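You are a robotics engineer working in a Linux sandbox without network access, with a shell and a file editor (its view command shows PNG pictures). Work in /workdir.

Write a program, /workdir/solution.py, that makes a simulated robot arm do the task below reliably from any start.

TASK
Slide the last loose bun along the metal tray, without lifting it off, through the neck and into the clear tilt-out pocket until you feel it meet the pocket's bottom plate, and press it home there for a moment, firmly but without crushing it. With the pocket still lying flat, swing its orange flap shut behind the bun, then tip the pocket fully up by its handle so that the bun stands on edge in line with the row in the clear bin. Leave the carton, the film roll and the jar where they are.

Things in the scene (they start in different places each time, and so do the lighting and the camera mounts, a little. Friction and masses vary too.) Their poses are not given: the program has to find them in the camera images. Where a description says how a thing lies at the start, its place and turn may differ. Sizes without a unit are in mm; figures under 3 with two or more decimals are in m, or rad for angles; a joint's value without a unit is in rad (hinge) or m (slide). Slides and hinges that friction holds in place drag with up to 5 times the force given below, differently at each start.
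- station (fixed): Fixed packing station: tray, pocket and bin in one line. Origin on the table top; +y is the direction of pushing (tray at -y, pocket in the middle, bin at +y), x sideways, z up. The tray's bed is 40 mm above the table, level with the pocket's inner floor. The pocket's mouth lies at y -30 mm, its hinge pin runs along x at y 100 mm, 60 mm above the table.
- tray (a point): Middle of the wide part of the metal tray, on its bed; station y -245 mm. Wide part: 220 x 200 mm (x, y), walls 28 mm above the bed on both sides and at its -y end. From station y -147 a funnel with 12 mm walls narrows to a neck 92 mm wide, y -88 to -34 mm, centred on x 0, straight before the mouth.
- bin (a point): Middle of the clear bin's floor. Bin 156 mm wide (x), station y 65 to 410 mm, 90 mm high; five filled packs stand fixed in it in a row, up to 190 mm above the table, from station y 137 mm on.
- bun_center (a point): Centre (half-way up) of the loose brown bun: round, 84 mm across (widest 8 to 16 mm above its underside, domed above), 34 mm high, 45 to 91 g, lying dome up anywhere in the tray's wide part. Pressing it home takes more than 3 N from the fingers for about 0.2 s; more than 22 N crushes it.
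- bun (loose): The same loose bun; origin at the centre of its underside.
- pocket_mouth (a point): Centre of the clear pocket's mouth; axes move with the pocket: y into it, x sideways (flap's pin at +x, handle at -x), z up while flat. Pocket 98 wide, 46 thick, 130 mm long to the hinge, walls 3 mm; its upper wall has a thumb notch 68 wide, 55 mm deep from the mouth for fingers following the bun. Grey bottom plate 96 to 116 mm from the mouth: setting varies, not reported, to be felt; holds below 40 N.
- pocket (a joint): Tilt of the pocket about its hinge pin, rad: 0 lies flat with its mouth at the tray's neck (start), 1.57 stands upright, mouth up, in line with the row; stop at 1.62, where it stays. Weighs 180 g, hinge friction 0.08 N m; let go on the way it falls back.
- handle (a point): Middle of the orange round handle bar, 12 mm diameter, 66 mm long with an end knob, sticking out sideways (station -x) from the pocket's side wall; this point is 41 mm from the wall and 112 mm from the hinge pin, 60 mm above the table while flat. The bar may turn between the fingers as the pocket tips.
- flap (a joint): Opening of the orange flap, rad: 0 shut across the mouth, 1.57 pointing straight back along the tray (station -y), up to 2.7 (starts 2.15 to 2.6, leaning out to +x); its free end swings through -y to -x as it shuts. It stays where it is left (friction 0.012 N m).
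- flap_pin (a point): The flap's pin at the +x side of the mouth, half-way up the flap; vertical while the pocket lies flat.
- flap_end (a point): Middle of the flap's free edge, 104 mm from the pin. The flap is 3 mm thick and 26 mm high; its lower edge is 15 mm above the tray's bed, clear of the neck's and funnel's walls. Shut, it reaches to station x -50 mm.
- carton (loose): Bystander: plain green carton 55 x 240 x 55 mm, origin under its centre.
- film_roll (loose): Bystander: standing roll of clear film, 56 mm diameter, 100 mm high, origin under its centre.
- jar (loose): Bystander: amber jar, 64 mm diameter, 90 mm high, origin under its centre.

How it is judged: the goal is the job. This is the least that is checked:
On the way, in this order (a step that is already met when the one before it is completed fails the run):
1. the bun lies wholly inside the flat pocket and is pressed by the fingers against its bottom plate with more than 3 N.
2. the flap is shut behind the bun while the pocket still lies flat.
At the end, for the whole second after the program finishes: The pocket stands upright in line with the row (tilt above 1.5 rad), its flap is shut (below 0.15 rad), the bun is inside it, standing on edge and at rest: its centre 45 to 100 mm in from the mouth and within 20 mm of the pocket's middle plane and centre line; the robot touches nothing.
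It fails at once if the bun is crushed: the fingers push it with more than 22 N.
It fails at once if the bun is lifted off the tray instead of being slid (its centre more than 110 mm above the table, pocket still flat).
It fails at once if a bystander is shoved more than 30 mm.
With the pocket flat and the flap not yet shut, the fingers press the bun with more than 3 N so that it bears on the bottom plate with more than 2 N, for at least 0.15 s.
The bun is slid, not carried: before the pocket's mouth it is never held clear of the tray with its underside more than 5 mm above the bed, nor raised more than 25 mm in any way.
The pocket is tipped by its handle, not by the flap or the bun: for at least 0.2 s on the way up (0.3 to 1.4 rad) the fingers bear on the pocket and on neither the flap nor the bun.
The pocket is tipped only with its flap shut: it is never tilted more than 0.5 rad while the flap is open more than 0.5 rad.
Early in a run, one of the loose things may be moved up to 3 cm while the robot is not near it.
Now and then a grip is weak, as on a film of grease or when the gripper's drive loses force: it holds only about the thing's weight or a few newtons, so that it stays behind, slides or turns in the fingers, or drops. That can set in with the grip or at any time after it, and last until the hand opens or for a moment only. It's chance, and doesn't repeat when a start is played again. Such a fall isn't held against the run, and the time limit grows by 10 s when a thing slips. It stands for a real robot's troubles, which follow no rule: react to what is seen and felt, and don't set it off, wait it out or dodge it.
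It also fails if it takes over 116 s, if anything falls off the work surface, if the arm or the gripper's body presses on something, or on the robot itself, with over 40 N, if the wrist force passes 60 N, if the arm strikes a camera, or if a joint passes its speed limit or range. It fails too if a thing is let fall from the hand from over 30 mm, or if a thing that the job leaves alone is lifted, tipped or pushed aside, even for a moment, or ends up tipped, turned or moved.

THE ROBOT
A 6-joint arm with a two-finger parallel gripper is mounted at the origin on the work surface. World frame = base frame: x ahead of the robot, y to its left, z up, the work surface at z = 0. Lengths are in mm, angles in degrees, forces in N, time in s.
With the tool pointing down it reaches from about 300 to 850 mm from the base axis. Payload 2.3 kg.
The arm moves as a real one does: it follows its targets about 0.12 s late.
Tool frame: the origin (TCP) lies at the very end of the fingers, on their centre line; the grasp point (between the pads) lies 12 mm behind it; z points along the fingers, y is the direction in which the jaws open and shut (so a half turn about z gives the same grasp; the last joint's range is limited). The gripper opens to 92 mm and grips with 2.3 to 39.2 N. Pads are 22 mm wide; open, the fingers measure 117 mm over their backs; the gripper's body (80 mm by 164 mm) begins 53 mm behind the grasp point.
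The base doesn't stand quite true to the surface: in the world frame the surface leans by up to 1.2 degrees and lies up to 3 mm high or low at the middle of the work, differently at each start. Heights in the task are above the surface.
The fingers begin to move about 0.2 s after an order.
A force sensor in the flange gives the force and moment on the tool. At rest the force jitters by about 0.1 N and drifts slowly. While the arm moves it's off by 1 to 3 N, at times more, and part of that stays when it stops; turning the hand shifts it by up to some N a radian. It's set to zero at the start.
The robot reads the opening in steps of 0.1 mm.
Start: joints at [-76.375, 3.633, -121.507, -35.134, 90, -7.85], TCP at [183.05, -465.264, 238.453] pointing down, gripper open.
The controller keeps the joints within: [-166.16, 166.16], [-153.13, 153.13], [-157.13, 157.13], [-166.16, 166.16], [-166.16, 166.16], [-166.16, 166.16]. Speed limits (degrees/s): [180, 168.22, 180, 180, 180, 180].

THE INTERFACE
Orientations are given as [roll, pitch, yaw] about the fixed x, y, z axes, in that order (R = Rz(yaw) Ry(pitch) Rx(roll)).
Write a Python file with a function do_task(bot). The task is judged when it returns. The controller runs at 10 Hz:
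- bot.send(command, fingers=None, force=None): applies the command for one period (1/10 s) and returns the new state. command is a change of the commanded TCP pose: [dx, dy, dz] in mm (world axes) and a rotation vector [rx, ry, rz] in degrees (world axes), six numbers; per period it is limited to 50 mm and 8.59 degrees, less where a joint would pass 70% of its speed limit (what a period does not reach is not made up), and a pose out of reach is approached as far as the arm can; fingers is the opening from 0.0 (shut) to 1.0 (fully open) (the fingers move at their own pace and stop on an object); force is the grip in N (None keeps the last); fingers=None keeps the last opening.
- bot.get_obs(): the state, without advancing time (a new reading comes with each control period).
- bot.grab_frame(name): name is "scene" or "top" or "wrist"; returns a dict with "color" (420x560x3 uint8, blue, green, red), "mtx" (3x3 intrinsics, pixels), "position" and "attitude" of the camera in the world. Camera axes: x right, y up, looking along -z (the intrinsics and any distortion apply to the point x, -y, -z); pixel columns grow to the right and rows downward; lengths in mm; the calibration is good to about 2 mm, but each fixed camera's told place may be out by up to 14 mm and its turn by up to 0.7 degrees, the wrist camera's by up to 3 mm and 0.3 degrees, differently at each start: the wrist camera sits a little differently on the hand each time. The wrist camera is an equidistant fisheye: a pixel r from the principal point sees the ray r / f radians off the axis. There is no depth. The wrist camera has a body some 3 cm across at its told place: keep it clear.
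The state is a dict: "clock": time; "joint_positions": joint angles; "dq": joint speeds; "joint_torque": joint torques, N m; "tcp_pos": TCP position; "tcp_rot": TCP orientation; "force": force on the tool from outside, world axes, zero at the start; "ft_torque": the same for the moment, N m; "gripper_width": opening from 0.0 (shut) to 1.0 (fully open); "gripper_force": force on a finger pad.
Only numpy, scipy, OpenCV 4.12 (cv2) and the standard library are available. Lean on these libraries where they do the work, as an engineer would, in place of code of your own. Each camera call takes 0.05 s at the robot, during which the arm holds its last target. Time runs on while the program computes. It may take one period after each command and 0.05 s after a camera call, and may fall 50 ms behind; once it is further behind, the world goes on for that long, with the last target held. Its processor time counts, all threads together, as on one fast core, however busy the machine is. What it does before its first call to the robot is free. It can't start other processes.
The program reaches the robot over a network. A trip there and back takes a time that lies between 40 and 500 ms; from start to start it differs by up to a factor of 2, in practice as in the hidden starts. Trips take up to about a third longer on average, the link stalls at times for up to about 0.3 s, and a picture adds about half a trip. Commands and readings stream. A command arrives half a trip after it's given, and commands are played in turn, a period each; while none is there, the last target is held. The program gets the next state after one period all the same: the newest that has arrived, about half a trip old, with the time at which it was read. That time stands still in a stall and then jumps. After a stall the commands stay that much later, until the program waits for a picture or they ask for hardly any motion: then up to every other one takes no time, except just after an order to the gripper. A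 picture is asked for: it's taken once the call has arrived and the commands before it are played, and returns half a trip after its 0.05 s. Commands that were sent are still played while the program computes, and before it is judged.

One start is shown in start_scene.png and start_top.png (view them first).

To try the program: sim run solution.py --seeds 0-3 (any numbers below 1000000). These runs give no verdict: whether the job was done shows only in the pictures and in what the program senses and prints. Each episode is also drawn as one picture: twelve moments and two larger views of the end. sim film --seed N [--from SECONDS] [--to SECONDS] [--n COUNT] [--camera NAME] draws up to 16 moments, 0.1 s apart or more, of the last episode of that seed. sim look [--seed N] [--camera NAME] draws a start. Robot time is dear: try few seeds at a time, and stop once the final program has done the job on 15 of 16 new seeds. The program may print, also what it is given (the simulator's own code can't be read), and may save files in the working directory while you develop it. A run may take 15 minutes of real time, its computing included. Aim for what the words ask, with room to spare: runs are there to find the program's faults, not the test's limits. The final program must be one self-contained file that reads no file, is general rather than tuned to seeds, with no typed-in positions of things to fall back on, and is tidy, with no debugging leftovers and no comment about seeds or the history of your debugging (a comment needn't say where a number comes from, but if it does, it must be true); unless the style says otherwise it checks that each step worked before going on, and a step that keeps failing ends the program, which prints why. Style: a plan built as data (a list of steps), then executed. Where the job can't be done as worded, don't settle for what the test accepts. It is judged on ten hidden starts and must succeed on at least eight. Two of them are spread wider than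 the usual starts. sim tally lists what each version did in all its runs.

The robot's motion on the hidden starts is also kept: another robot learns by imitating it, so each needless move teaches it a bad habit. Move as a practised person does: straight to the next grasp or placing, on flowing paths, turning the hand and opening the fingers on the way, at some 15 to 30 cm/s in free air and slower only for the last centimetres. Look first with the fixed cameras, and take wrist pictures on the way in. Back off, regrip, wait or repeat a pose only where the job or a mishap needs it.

View /workdir/start_scene.png

View /workdir/start_top.png

```bash
cd /workdir; ls -la; sim --help; sim run --help; sim look --help; sim film --help; nproc; python3 -V
```

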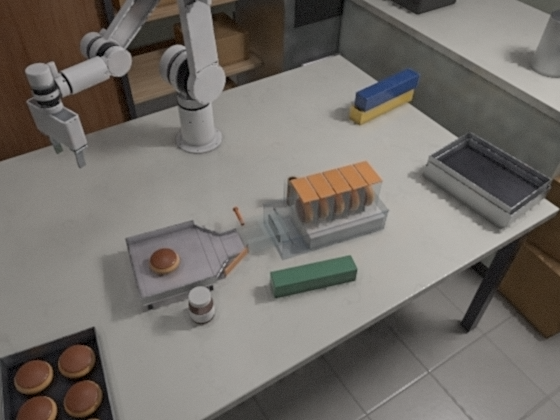

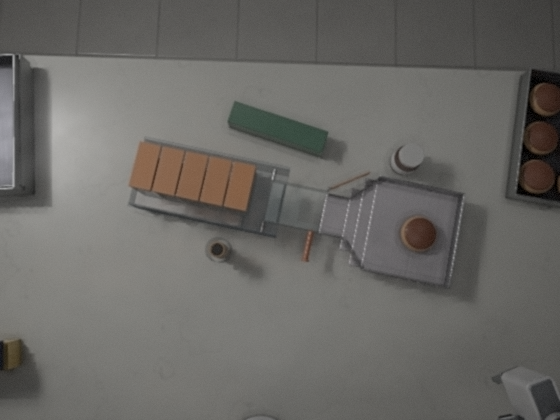

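```text
total 584
drwxr-xr-x  3 agent agent   4096 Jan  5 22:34 .
drwxr-xr-x 23 root  root    4096 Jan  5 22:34 ..
drwxr-xr-x  2 agent agent   4096 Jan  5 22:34 pics
-rw-r--r--  1 agent agent 314143 Jan  1  1970 start_scene.png
-rw-r--r--  1 agent agent 269610 Jan  1  1970 start_top.png
usage: sim [-h] {run,look,film,tally} ...

positional arguments:
  {run,look,film,tally}

options:
  -h, --help            show this help message and exit
usage: sim run [-h] [--seeds SEEDS] [--film] program

positional arguments:
  program

options:
  -h, --help     show this help message and exit
  --seeds SEEDS
  --film
usage: sim look [-h] [--seed SEED] [--camera CAMERA]

options:
  -h, --help       show this help message and exit
  --seed SEED
  --camera CAMERA
usage: sim film [-h] [--seed SEED] [--from START] [--to STOP] [--n N]
                [--camera CAMERA]

options:
  -h, --help       show this help message and exit
  --seed SEED
  --from START
  --to STOP
  --n N
  --camera CAMERA
4
Python 3.13.15
```

```bash
cd /workdir; mkdir -p d; cat > cap.py <<'E'
import numpy as np, pickle, os, time
def do_task(bot):
    o=bot.get_obs(); print(o)
    fr={}
    for n in ("top","scene","wrist"):
        fr[n]=bot.grab_frame(n); print(n,{k:np.round(v,2).tolist() for k,v in fr[n].items() if k!='color'}, bot.get_obs()['clock'])
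    fr['obs']=o
    k=len([f for f in os.listdir('/workdir/d') if f.startswith('s')])
    pickle.dump(fr,open('/workdir/d/s%d_%d.pkl'%(k,int(abs(fr['top']['position'][0])*100)),'wb'))
E
time sim run cap.py --seeds 0-7; ls d pics; sim look --seed 1; sim tally
```

```text
seed 0: ran (2.52 s)
  peaks (forces smoothed over 0.04 s; joint_speed as a share of its limit): {'wrist_N': 0.01, 'joint_speed': 0.0}
  printed:
    {'clock': 0.0, 'joint_positions': array([ -76.37563467,    3.63339046, -121.5543874 ,  -35.09697861,
             90.00037372,   -7.85100182]), 'dq': array([ 0.10948387, -0.0629687 , -0.2284459 , -0.08233226, -0.18005616,
           -0.00347348]), 'joint_torque': array([-5.29598941e-02, -1.78489988e+01,  1.37962913e+01, -3.75996562e+00,
           -1.71156701e-02,  2.17451151e-02]), 'tcp_pos': array([ 182.93564357, -464.80170282,  237.92125863]), 'tcp_rot': array([-1.79987227e+02,  8.98971084e-02, -6.85246231e+01]), 'force': array([0., 0., 0.]), 'ft_torque': array([-5.43991031e-05, -7.65412760e-04,  4.63006139e-04]), 'gripper_force': 0.0, 'gripper_width': 1.0005663254192987}
    top {'mtx': [[496.4, 0.0, 276.74], [0.0, 496.4, 208.6], [0.0, 0.0, 1.0]], 'position': [436.36, -24.86, 1208.6], 'attitude': [6.56, 0.56, -90.75]} 0.2667
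    scene {'mtx': [[498.37, 0.0, 278.92], [0.0, 498.37, 215.9], [0.0, 0.0, 1.0]], 'position': [1403.58, -605.5, 1168.0], 'attitude': [44.01, -0.78, 55.38]} 0.6667
    wrist {'mtx': [[325.19, 0.0, 276.27], [0.0, 325.19, 208.47], [0.0, 0.0, 1.0]], 'position': [232.91, -529.48, 390.1], 'attitude': [-16.87, 0.04, -158.53]} 1.0917
seed 1: ran (2.66 s)
  peaks (forces smoothed over 0.04 s; joint_speed as a share of its limit): {'wrist_N': 0.03, 'joint_speed': 0.0}
  printed:
    {'clock': 0.0, 'joint_positions': array([ -76.37568584,    3.63390051, -121.51230699,  -35.09771767,
             90.00025527,   -7.84918031]), 'dq': array([-0.04131797,  0.03662188, -0.17354485, -0.0365494 ,  0.23716094,
            0.19903862]), 'joint_torque': array([  0.29962641, -18.08845179,  15.8418417 ,  -3.74642635,
             0.0559752 ,   0.05110352]), 'tcp_pos': array([ 183.00543156, -465.09345154,  238.26602069]), 'tcp_rot': array([-1.79993125e+02,  4.80006668e-02, -6.85265028e+01]), 'force': array([0., 0., 0.]), 'ft_torque': array([0.00887157, 0.00591404, 0.0033429 ]), 'gripper_force': 0.0, 'gripper_width': 1.0005663254192987}
    top {'mtx': [[496.4, 0.0, 276.74], [0.0, 496.4, 208.6], [0.0, 0.0, 1.0]], 'position': [428.79, 3.53, 1222.89], 'attitude': [6.2, 0.4, -91.14]} 0.3083
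    scene {'mtx': [[498.37, 0.0, 278.92], [0.0, 498.37, 215.9], [0.0, 0.0, 1.0]], 'position': [1427.94, -610.31, 1112.45], 'attitude': [45.39, -0.01, 54.59]} 0.75
    wrist {'mtx': [[325.19, 0.0, 276.27], [0.0, 325.19, 208.47], [0.0, 0.0, 1.0]], 'position': [232.96, -529.74, 390.67], 'attitude': [-16.81, 0.03, -158.53]} 1.2167
seed 2: ran (2.45 s)
  peaks (forces smoothed over 0.04 s; joint_speed as a share of its limit): {'wrist_N': 0.02, 'joint_speed': 0.0}
  printed:
    {'clock': 0.0, 'joint_positions': array([ -76.37382583,    3.63397435, -121.55494969,  -35.097042  ,
             89.99989894,   -7.84861712]), 'dq': array([-0.07125341, -0.09770169,  0.17151546,  0.04091401,  0.1165789 ,
           -0.15532128]), 'joint_torque': array([-1.29324293e-01, -1.79249463e+01,  1.38071179e+01, -3.76247021e+00,
           -1.49302002e-02, -3.95981837e-02]), 'tcp_pos': array([ 182.94756607, -464.79234531,  237.91182136]), 'tcp_rot': array([-1.79987553e+02,  9.10351182e-02, -6.85251987e+01]), 'force': array([0., 0., 0.]), 'ft_torque': array([-0.00013619,  0.00128885,  0.00097191]), 'gripper_force': 0.0, 'gripper_width': 1.0005663254192987}
    top {'mtx': [[496.4, 0.0, 276.74], [0.0, 496.4, 208.6], [0.0, 0.0, 1.0]], 'position': [422.65, -1.81, 1234.09], 'attitude': [7.28, -0.61, -89.25]} 0.2667
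    scene {'mtx': [[498.37, 0.0, 278.92], [0.0, 498.37, 215.9], [0.0, 0.0, 1.0]], 'position': [1415.86, -595.78, 1144.41], 'attitude': [43.77, -0.15, 55.46]} 0.6583
    wrist {'mtx': [[325.19, 0.0, 276.27], [0.0, 325.19, 208.47], [0.0, 0.0, 1.0]], 'position': [232.9, -529.48, 390.1], 'attitude': [-16.87, 0.04, -158.53]} 1.025
seed 3: ran (2.21 s)
  peaks (forces smoothed over 0.04 s; joint_speed as a share of its limit): {'wrist_N': 0.01, 'joint_speed': 0.0}
  printed:
    {'clock': 0.0, 'joint_positions': array([ -76.37417285,    3.66233666, -121.5553608 ,  -35.09731832,
             90.00182958,   -7.84951431]), 'dq': array([-0.0998821 ,  0.11320186,  0.01963802,  0.13330889, -0.04070082,
           -0.11250438]), 'joint_torque': array([-3.21368635e-01, -1.55885915e+01,  1.36994079e+01, -3.69100356e+00,
            1.42353263e-03, -8.22867324e-03]), 'tcp_pos': array([ 182.94697769, -464.77105195,  237.66452096]), 'tcp_rot': array([-1.79981747e+02,  1.19001342e-01, -6.85246415e+01]), 'force': array([0., 0., 0.]), 'ft_torque': array([-0.00698409,  0.0010939 ,  0.00532415]), 'gripper_force': 0.0, 'gripper_width': 1.0005663254192987}
    top {'mtx': [[496.4, 0.0, 276.74], [0.0, 496.4, 208.6], [0.0, 0.0, 1.0]], 'position': [414.64, -8.07, 1229.31], 'attitude': [6.3, 0.5, -88.64]} 0.2167
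    scene {'mtx': [[498.37, 0.0, 278.92], [0.0, 498.37, 215.9], [0.0, 0.0, 1.0]], 'position': [1398.75, -600.15, 1163.15], 'attitude': [42.43, -0.58, 55.74]} 0.5333
    wrist {'mtx': [[325.19, 0.0, 276.27], [0.0, 325.19, 208.47], [0.0, 0.0, 1.0]], 'position': [232.92, -529.53, 389.82], 'attitude': [-16.9, 0.04, -158.53]} 0.8333
seed 4: ran (2.23 s)
  peaks (forces smoothed over 0.04 s; joint_speed as a share of its limit): {'wrist_N': 0.02, 'joint_speed': 0.0}
  printed:
    {'clock': 0.0, 'joint_positions': array([ -76.37542766,    3.66253292, -121.55476784,  -35.09685986,
             90.00047308,   -7.84958404]), 'dq': array([-0.00925453,  0.05671941, -0.05320388, -0.12497509, -0.10076887,
            0.05693199]), 'joint_torque': array([  0.23536172, -15.58531575,  13.68738061,  -3.72871011,
            -0.05125812,  -0.02987017]), 'tcp_pos': array([ 182.93225697, -464.77851552,  237.6660193 ]), 'tcp_rot': array([-1.79983082e+02,  1.19247751e-01, -6.85258265e+01]), 'force': array([0., 0., 0.]), 'ft_torque': array([ 0.00123892, -0.0023172 ,  0.01084336]), 'gripper_force': 0.0, 'gripper_width': 1.0005663254192987}
    top {'mtx': [[496.4, 0.0, 276.74], [0.0, 496.4, 208.6], [0.0, 0.0, 1.0]], 'position': [425.62, -7.76, 1225.28], 'attitude': [6.62, 0.69, -89.63]} 0.2167
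    scene {'mtx': [[498.37, 0.0, 278.92], [0.0, 498.37, 215.9], [0.0, 0.0, 1.0]], 'position': [1432.04, -566.75, 1153.19], 'attitude': [45.03, 1.17, 55.99]} 0.5167
    wrist {'mtx': [[325.19, 0.0, 276.27], [0.0, 325.19, 208.47], [0.0, 0.0, 1.0]], 'position': [232.91, -529.54, 389.82], 'attitude': [-16.9, 0.04, -158.53]} 0.8417
seed 5: ran (2.84 s)
  peaks (forces smoothed over 0.04 s; joint_speed as a share of its limit): {'wrist_N': 0.02, 'joint_speed': 0.0}
  printed:
    {'clock': 0.0, 'joint_positions': array([ -76.37449727,    3.66110496, -121.5554132 ,  -35.09821492,
             90.0008835 ,   -7.85044672]), 'dq': array([ 0.05035082,  0.23009155, -0.08764018, -0.14085247,  0.0772689 ,
           -0.03404138]), 'joint_torque': array([ -0.11151678, -15.3059674 ,  13.76720784,  -3.7172783 ,
            -0.0765788 ,   0.02527015]), 'tcp_pos': array([ 182.94172966, -464.77677328,  237.67802171]), 'tcp_rot': array([-1.79982966e+02,  1.17073821e-01, -6.85240341e+01]), 'force': array([0., 0., 0.]), 'ft_torque': array([-0.01043555, -0.0036703 , -0.0008903 ]), 'gripper_force': 0.0, 'gripper_width': 1.0005663254192987}
    top {'mtx': [[496.4, 0.0, 276.74], [0.0, 496.4, 208.6], [0.0, 0.0, 1.0]], 'position': [423.1, -9.38, 1209.93], 'attitude': [6.4, -0.0, -91.23]} 0.4833
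    scene {'mtx': [[498.37, 0.0, 278.92], [0.0, 498.37, 215.9], [0.0, 0.0, 1.0]], 'position': [1413.73, -619.35, 1143.19], 'attitude': [44.22, -1.34, 55.92]} 0.9333
    wrist {'mtx': [[325.19, 0.0, 276.27], [0.0, 325.19, 208.47], [0.0, 0.0, 1.0]], 'position': [232.92, -529.53, 389.82], 'attitude': [-16.9, 0.04, -158.53]} 1.4
seed 6: ran (2.73 s)
  peaks (forces smoothed over 0.04 s; joint_speed as a share of its limit): {'wrist_N': 0.02, 'joint_speed': 0.0}
  printed:
    {'clock': 0.0, 'joint_positions': array([ -76.37627657,    3.63315101, -121.51224942,  -35.09738908,
             89.99932342,   -7.84874582]), 'dq': array([-0.12544951,  0.18306275,  0.03369114, -0.14743136, -0.08518811,
            0.04085237]), 'joint_torque': array([  0.18600362, -18.10415701,  15.83990239,  -3.68658594,
             0.05045878,   0.0245812 ]), 'tcp_pos': array([ 182.99706225, -465.09584   ,  238.27176225]), 'tcp_rot': array([-1.79994114e+02,  4.76539787e-02, -6.85275280e+01]), 'force': array([0., 0., 0.]), 'ft_torque': array([ 0.00129074, -0.00698364,  0.00481547]), 'gripper_force': 0.0, 'gripper_width': 1.0005663254192987}
    top {'mtx': [[496.4, 0.0, 276.74], [0.0, 496.4, 208.6], [0.0, 0.0, 1.0]], 'position': [463.68, -16.83, 1222.6], 'attitude': [5.04, -0.19, -89.09]} 0.3167
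    scene {'mtx': [[498.37, 0.0, 278.92], [0.0, 498.37, 215.9], [0.0, 0.0, 1.0]], 'position': [1423.21, -595.55, 1151.77], 'attitude': [44.31, -0.03, 55.27]} 0.75
    wrist {'mtx': [[325.19, 0.0, 276.27], [0.0, 325.19, 208.47], [0.0, 0.0, 1.0]], 'position': [232.96, -529.74, 390.66], 'attitude': [-16.81, 0.03, -158.53]} 1.3083
seed 7: ran (2.58 s)
  peaks (forces smoothed over 0.04 s; joint_speed as a share of its limit): {'wrist_N': 0.03, 'joint_speed': 0.0}
  printed:
    {'clock': 0.0, 'joint_positions': array([ -76.37504217,    3.66202446, -121.51292716,  -35.09833217,
             90.00091048,   -7.85021559]), 'dq': array([-0.085988  ,  0.01147808, -0.00032893,  0.01075971,  0.18147299,
           -0.14311034]), 'joint_torque': array([ -0.24237796, -15.2266073 ,  15.86834242,  -3.63839323,
            -0.06117818,  -0.0764003 ]), 'tcp_pos': array([ 183.00814518, -465.07031406,  238.02015079]), 'tcp_rot': array([-1.79988633e+02,  7.57770650e-02, -6.85248197e+01]), 'force': array([0., 0., 0.]), 'ft_torque': array([ 0.00822969, -0.00286852, -0.0075985 ]), 'gripper_force': 0.0, 'gripper_width': 1.0005663254192987}
    top {'mtx': [[496.4, 0.0, 276.74], [0.0, 496.4, 208.6], [0.0, 0.0, 1.0]], 'position': [392.02, -31.07, 1206.49], 'attitude': [8.33, 1.64, -88.07]} 0.2833
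    scene {'mtx': [[498.37, 0.0, 278.92], [0.0, 498.37, 215.9], [0.0, 0.0, 1.0]], 'position': [1384.69, -621.36, 1127.52], 'attitude': [44.29, 0.12, 53.38]} 0.7083
    wrist {'mtx': [[325.19, 0.0, 276.27], [0.0, 325.19, 208.47], [0.0, 0.0, 1.0]], 'position': [232.98, -529.79, 390.4], 'attitude': [-16.84, 0.03, -158.53]} 1.1583
8 run
d:
s0_41463.pkl
s1_42264.pkl
s2_43636.pkl
s3_42878.pkl
s4_42561.pkl
s5_46368.pkl
s6_42309.pkl
s7_39202.pkl

pics:
picture: /workdir/pics/look_1.png
version 1, cap.py: 8 runs, on seeds 0-7; peak wrist force 0 N, highest fall 0 mm, largest shift of a thing to be left alone 0 mm
The program as it stands hasn't run.

real	0m6.453s
user	0m0.019s
sys	0m0.007s
```

```bash
cd /workdir; cat > mont.py <<'E'
import pickle,glob,cv2,numpy as np
m={43636:0,42878:1,42264:2,41463:3,42561:4,42309:5,46368:6,39202:7}
import os
for f in glob.glob('d/s*_*.pkl'):
    os.rename(f,'d/start%d.pkl'%m[int(f.split('_')[1][:-4])])
F=[pickle.load(open('d/start%d.pkl'%i,'rb')) for i in range(8)]
for c in('top','scene'):
    ims=[f[c]['color'] for f in F]+[F[0]['wrist']['color']]
    cv2.imwrite('pics/m_%s.png'%c,np.vstack([np.hstack(ims[i:i+3]) for i in(0,3,6)]))
cv2.imwrite('pics/z.png',np.vstack([cv2.resize(F[0]['top']['color'][110:310,100:500],None,fx=4,fy=4,interpolation=cv2.INTER_CUBIC),cv2.resize(F[0]['scene']['color'][140:340,60:460],None,fx=4,fy=4,interpolation=cv2.INTER_CUBIC)]))
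E
python3 mont.py
```

View /workdir/pics/m_top.png

View /workdir/pics/m_scene.png

View /workdir/pics/z.png

View /workdir/pics/look_1.png

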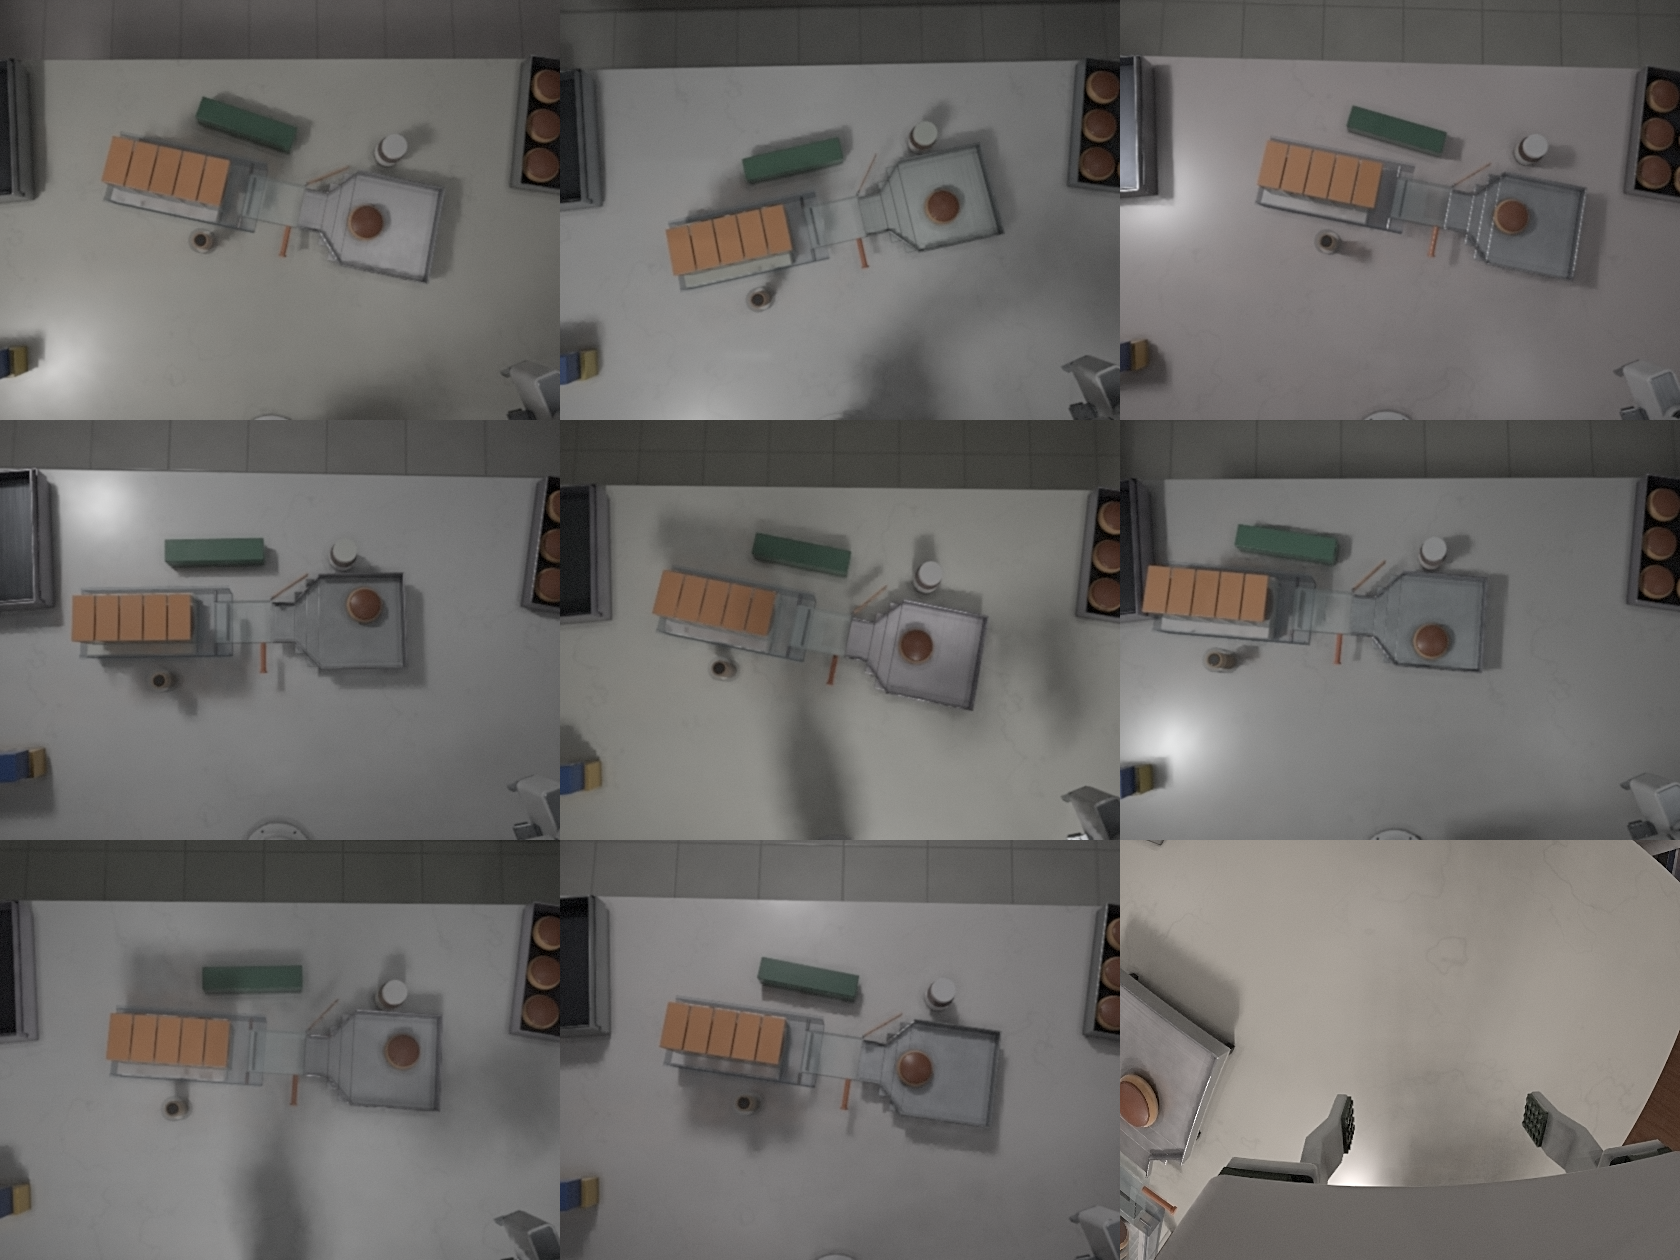

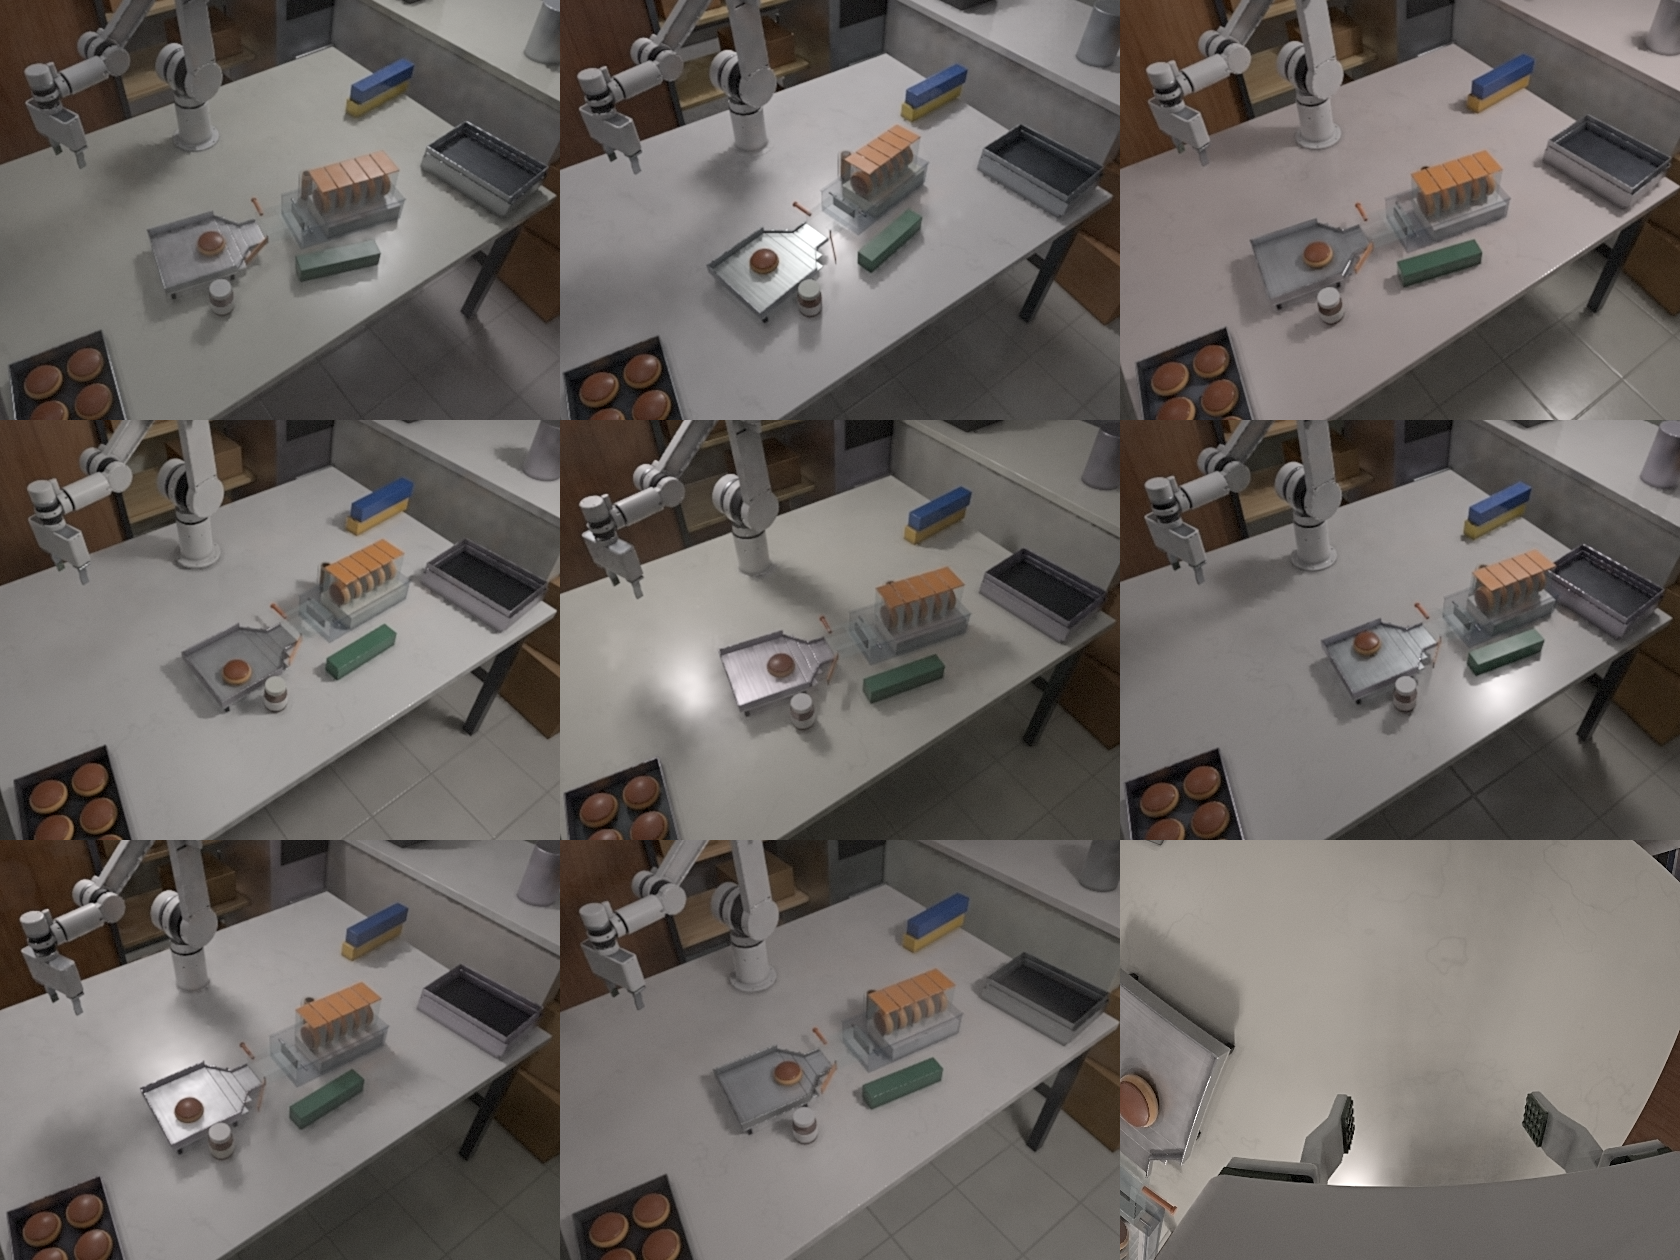

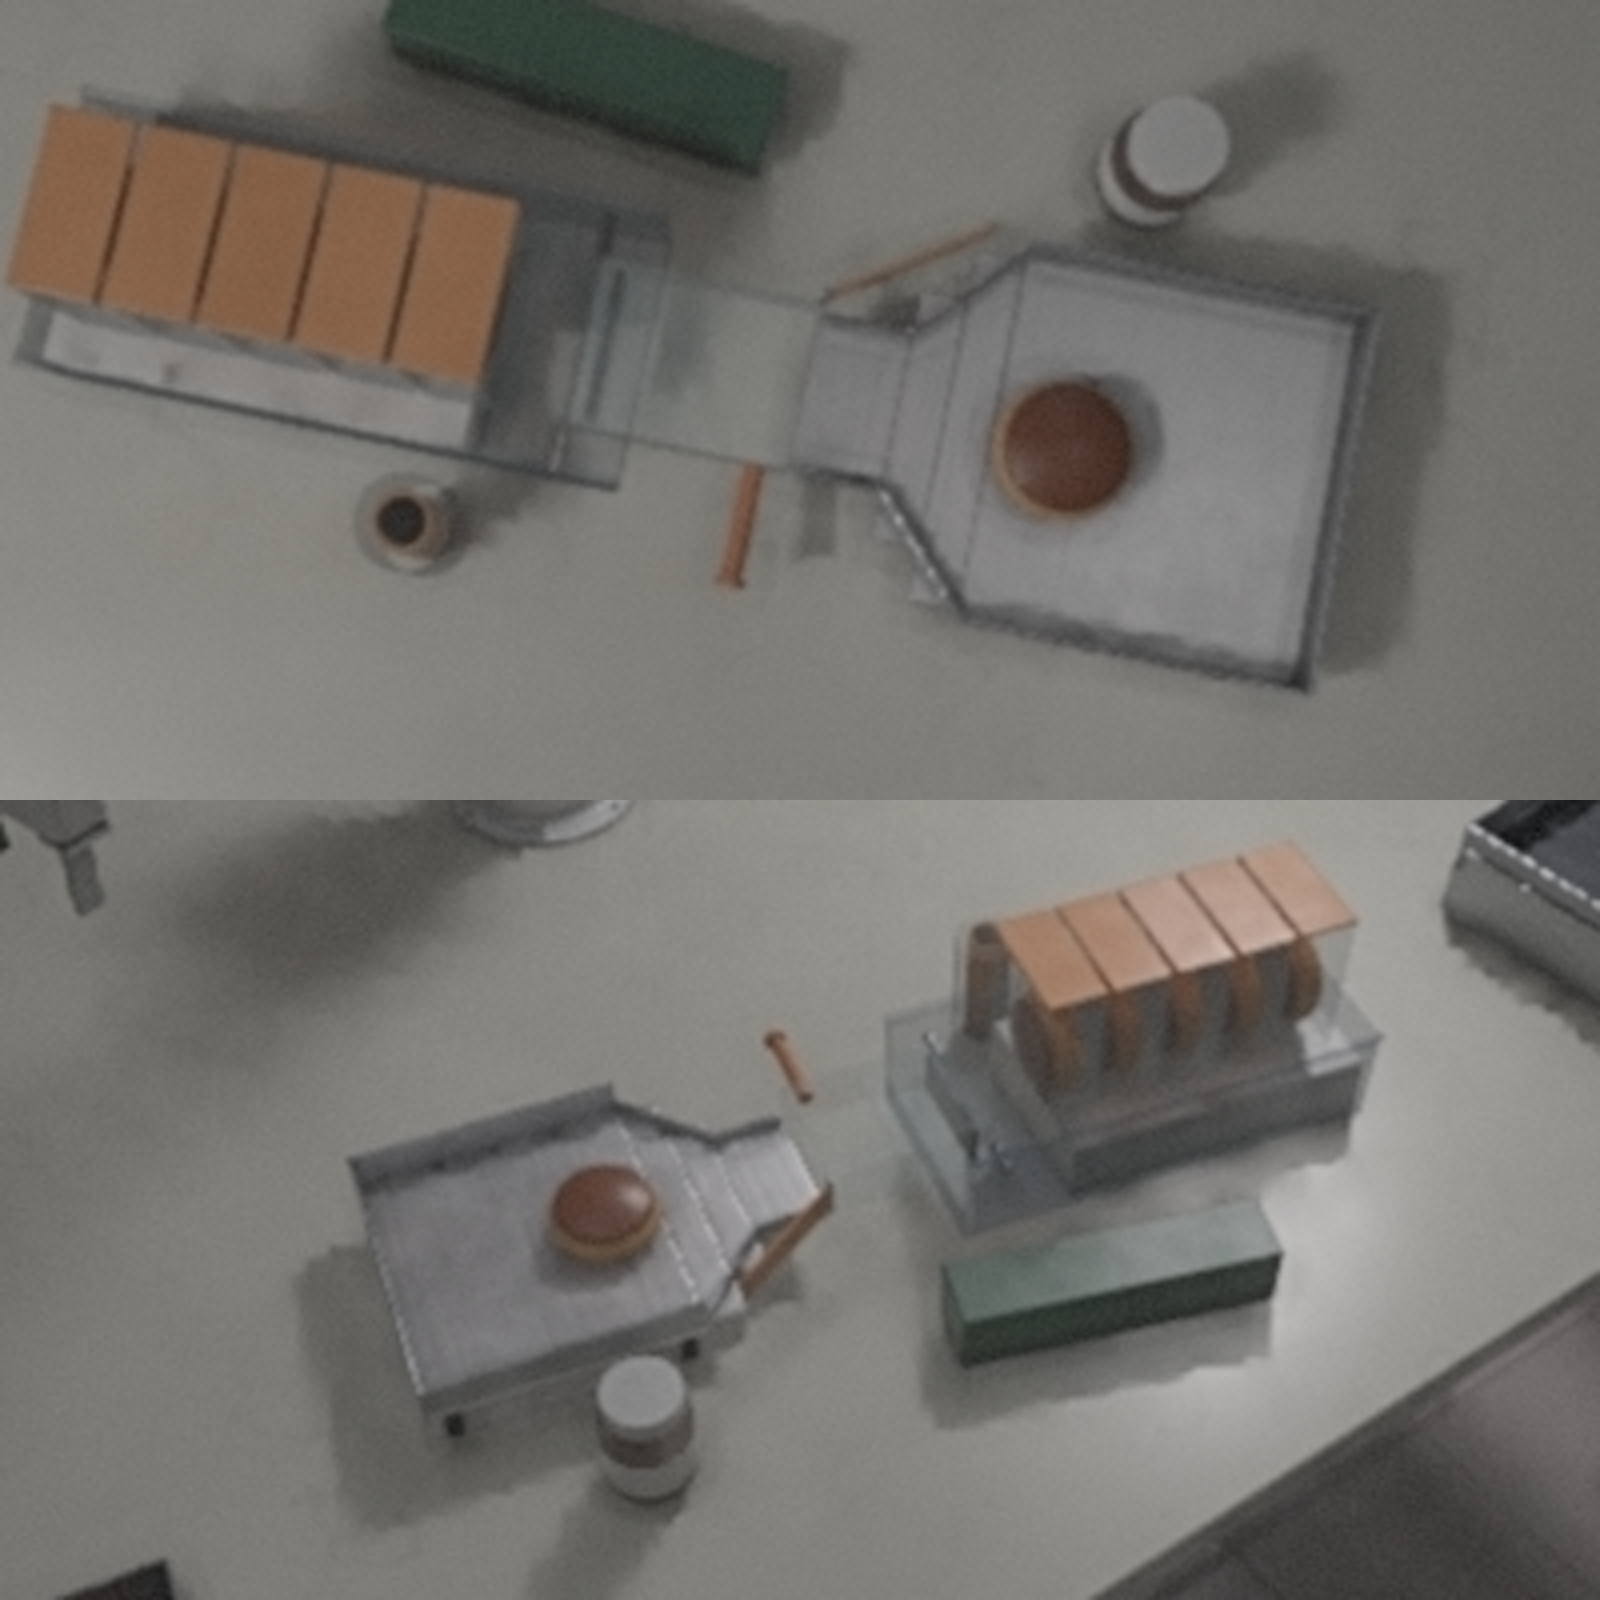

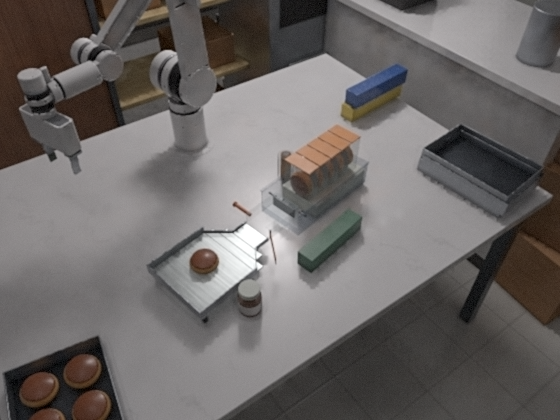

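```bash
cd /workdir; cat > lib.py <<'E'
import numpy as np, cv2
from scipy.spatial.transform import Rotation as Rot
class Cam:
    def __init__(s,f,fish=False):
        s.img=f['color'];s.K=np.array(f['mtx']);s.p=np.array(f['position'],float);s.fish=fish
        s.R=Rot.from_euler('xyz',f['attitude'],degrees=True).as_matrix()@np.diag([1,-1,-1.])
    def proj(s,P):
        q=(np.atleast_2d(P)-s.p)@s.R
        if s.fish:
            r=np.hypot(q[:,0],q[:,1])+1e-9;u=q[:,:2]*(np.arctan2(r,q[:,2])/r)[:,None]
        else:u=q[:,:2]/q[:,2:]
        return u*s.K[0,0]+s.K[:2,2]
    def rays(s,px):
        u=(np.atleast_2d(px)-s.K[:2,2])/s.K[0,0]
        if s.fish:
            r=np.hypot(*u.T)+1e-9;d=np.c_[u*(np.sin(r)/r)[:,None],np.cos(r)]
        else:d=np.c_[u,np.ones(len(u))]
        return d@s.R.T
    def back(s,px,z):
        d=s.rays(px);return s.p+d*((z-s.p[2])/d[:,2:])
def warm(img):
    f=cv2.GaussianBlur(img.astype(np.float32),(0,0),0.6)
    return (f[...,2]-f[...,0])/(f[...,2]+f[...,0]+10)
def coarse(c):
    m=(warm(c.img)>0.17).astype(np.uint8)
    m2=cv2.morphologyEx(m,cv2.MORPH_CLOSE,np.ones((3,3)))
    n,l,st,ce=cv2.connectedComponentsWithStats(m2)
    out=[]
    for i in range(1,n):
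        if st[i,4]<25:continue
        px=np.argwhere(l==i)[:,::-1].astype(float)
        z=190 if st[i,4]>3000 else 60
        P=c.back(px,z)[:,:2];mu=P.mean(0);w,v=np.linalg.eigh(np.cov(P.T))
        out.append((st[i,4],mu,np.sqrt(12*w),v[:,1],P))
    pk=min(out,key=lambda o:abs(o[2][0]-98)+abs(o[2][1]-250))
    (cx,cy),(a,b),t=cv2.minAreaRect(pk[4].astype(np.float32));t=np.radians(t+(90 if b>a else 0))
    ey=np.array([np.cos(t),np.sin(t)]);ey*=np.sign(ey[1]);ex=np.array([ey[1],-ey[0]])
    o=pk[1]-ey*261
    return o,np.c_[ex,ey],out
E
cat > t1.py <<'E'
from lib import *
import pickle
np.set_printoptions(precision=1,suppress=True)
ims=[]
for i in range(8):
    F=pickle.load(open('d/start%d.pkl'%i,'rb'));c=Cam(F['top'])
    o,R,out=coarse(c);print(i,o,np.degrees(np.arctan2(R[1,0],R[0,0])))
    for a,mu,s,v,P in out:
        q=(mu-o)@R
        if abs(q[0])<200 and abs(q[1])<400:print('    ',a,q,s)
    ims.append(cv2.resize(F['wrist']['color'][240:330,190:450],None,fx=3,fy=3,interpolation=cv2.INTER_CUBIC))
cv2.imwrite('pics/z.png',np.vstack([np.hstack(ims[i:i+2]) for i in(0,2,4,6)]))
E
python3 t1.py; for s in $(seq 10 39); do sim look --seed $s --camera top >/dev/null; done; ls pics; python3 -c "
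import cv2,glob,numpy as np
I=[cv2.imread(f)[70:320,0:520] for f in sorted(glob.glob('pics/look_[1-3][0-9]*'))]
cv2.imwrite('pics/m.png',cv2.resize(np.vstack([np.hstack(I[i:i+5]) for i in range(0,30,5)]),None,fx=.75,fy=.75,interpolation=cv2.INTER_AREA))"
```

View /workdir/pics/z.png

View /workdir/pics/m.png

```text
0 [578.7 -40.8] -12.94440460205078
     5537 [ -0. 261.] [ 96.8 252.9]
     768 [  -2.1 -186.9] [62.  65.3]
     126 [-85.2 -12. ] [10.1 65.8]
1 [535.1 -20.7] 11.650351524353024
     767 [ -23.5 -218.4] [63.6 64.3]
     5480 [  0. 261.] [ 95.6 248. ]
     95 [-88.2  -8.8] [ 8.1 63.5]
2 [ 580.9 -104.2] -10.419776916503913
     5255 [  0. 261.] [ 96.7 251.3]
     766 [  11.2 -182.8] [64.6 65.1]
     85 [-84.1 -12.4] [ 7.7 66.3]
3 [554.5  50.1] 2.111125230789178
     681 [  41.2 -256. ] [58.3 68.2]
     5310 [ -0. 261.] [ 95.8 250. ]
     86 [-82.8 -11.2] [ 7.4 66.1]
4 [549.6   9.4] -11.162956237792967
     5090 [ -0. 261.] [ 94.3 245.7]
     686 [  11.5 -190.1] [58.  66.5]
     114 [-86.1  -9.2] [ 9.5 65.1]
5 [590.2 126. ] -6.865219116210938
     5557 [ -0. 261.] [ 95.5 256.3]
     700 [ -40.5 -226.5] [58.3 66.8]
     103 [-81.5 -11.3] [ 8.7 64.1]
6 [558.9 -51.9] -2.447341918945309
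     5365 [  0. 261.] [ 94.8 247.5]
     585 [  19.8 -263.2] [55.6 65.3]
     49 [-89.2 -13.2] [ 4.5 57.7]
7 [534.5 -16.3] -6.847129821777348
     5369 [ -0. 261.] [ 95.5 251. ]
     698 [   0.2 -161.3] [56.8 68.6]
     113 [-80.4 -10.1] [ 9.2 65.5]
look_1.png
look_10.png
look_11.png
look_12.png
look_13.png
look_14.png
look_15.png
look_16.png
look_17.png
look_18.png
look_19.png
look_2.png
look_20.png
look_21.png
look_22.png
look_23.png
look_24.png
look_25.png
look_26.png
look_27.png
look_28.png
look_29.png
look_3.png
look_30.png
look_31.png
look_4.png
look_5.png
look_6.png
look_7.png
look_8.png
look_9.png
m_scene.png
m_top.png
z.png
Traceback (most recent call last):
  File "<string>", line 4, in <module>
    cv2.imwrite('pics/m.png',cv2.resize(np.vstack([np.hstack(I[i:i+5]) for i in range(0,30,5)]),None,fx=.75,fy=.75,interpolation=cv2.INTER_AREA))
                                                   ~~~~~~~~~^^^^^^^^^^
ValueError: need at least one array to concatenate
```

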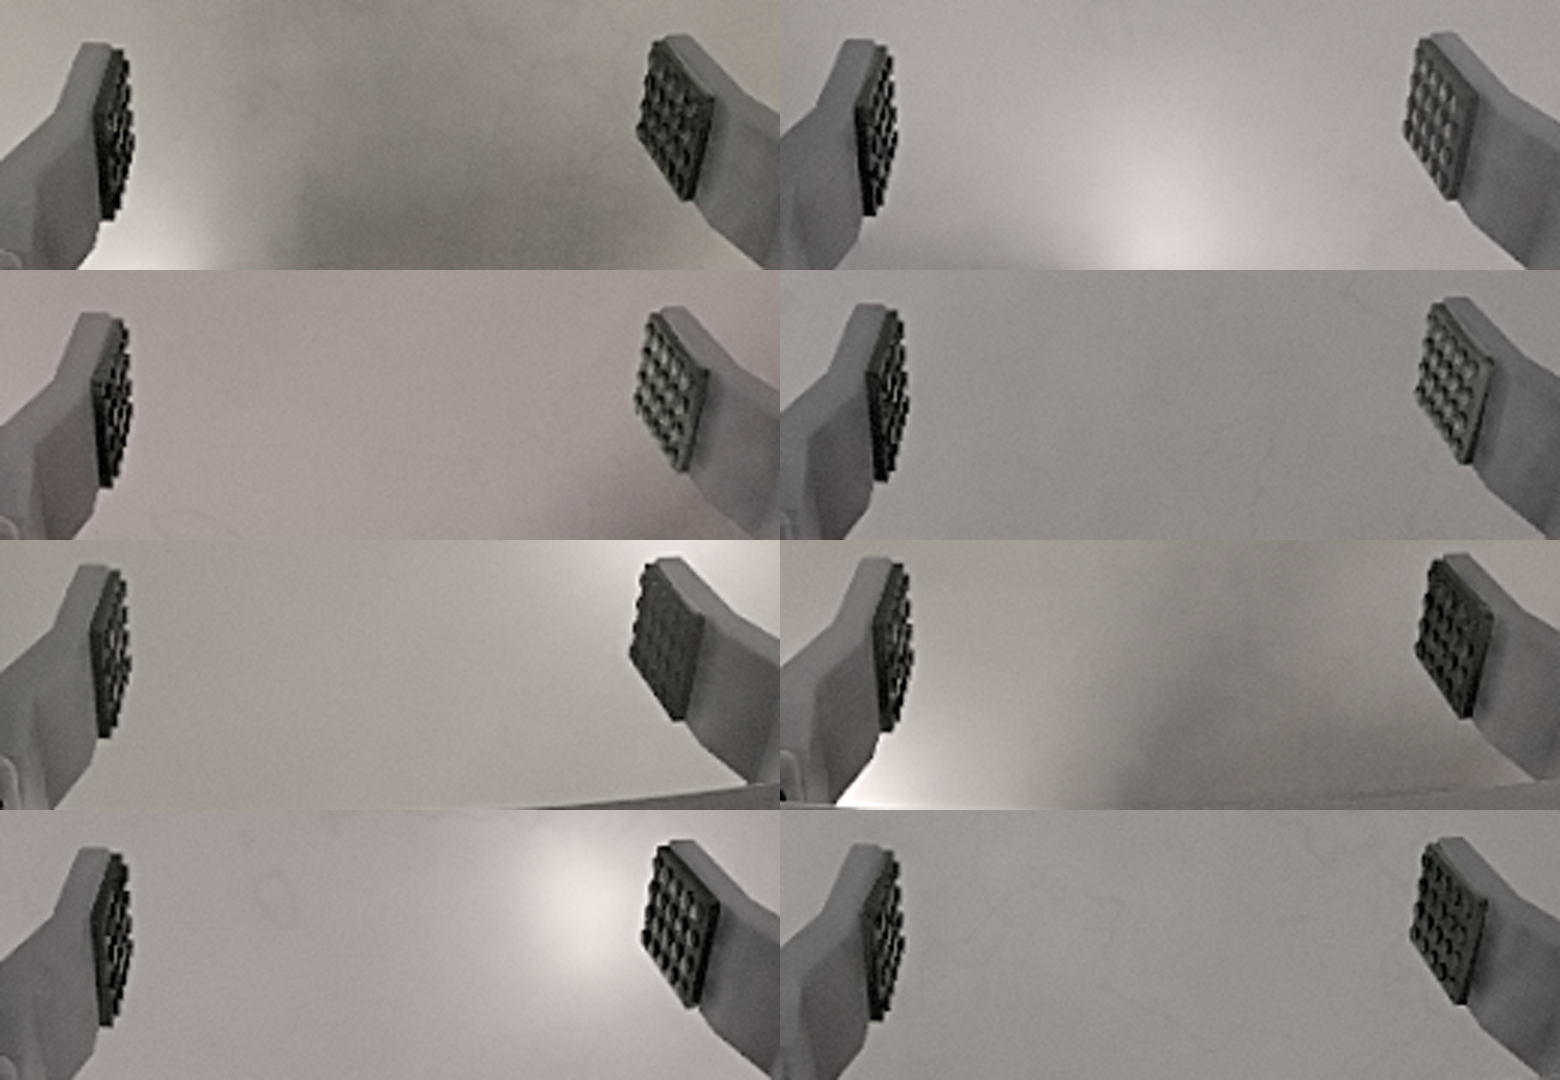

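```text
The path /workdir/pics/m.png does not exist. Please provide a valid path.
```

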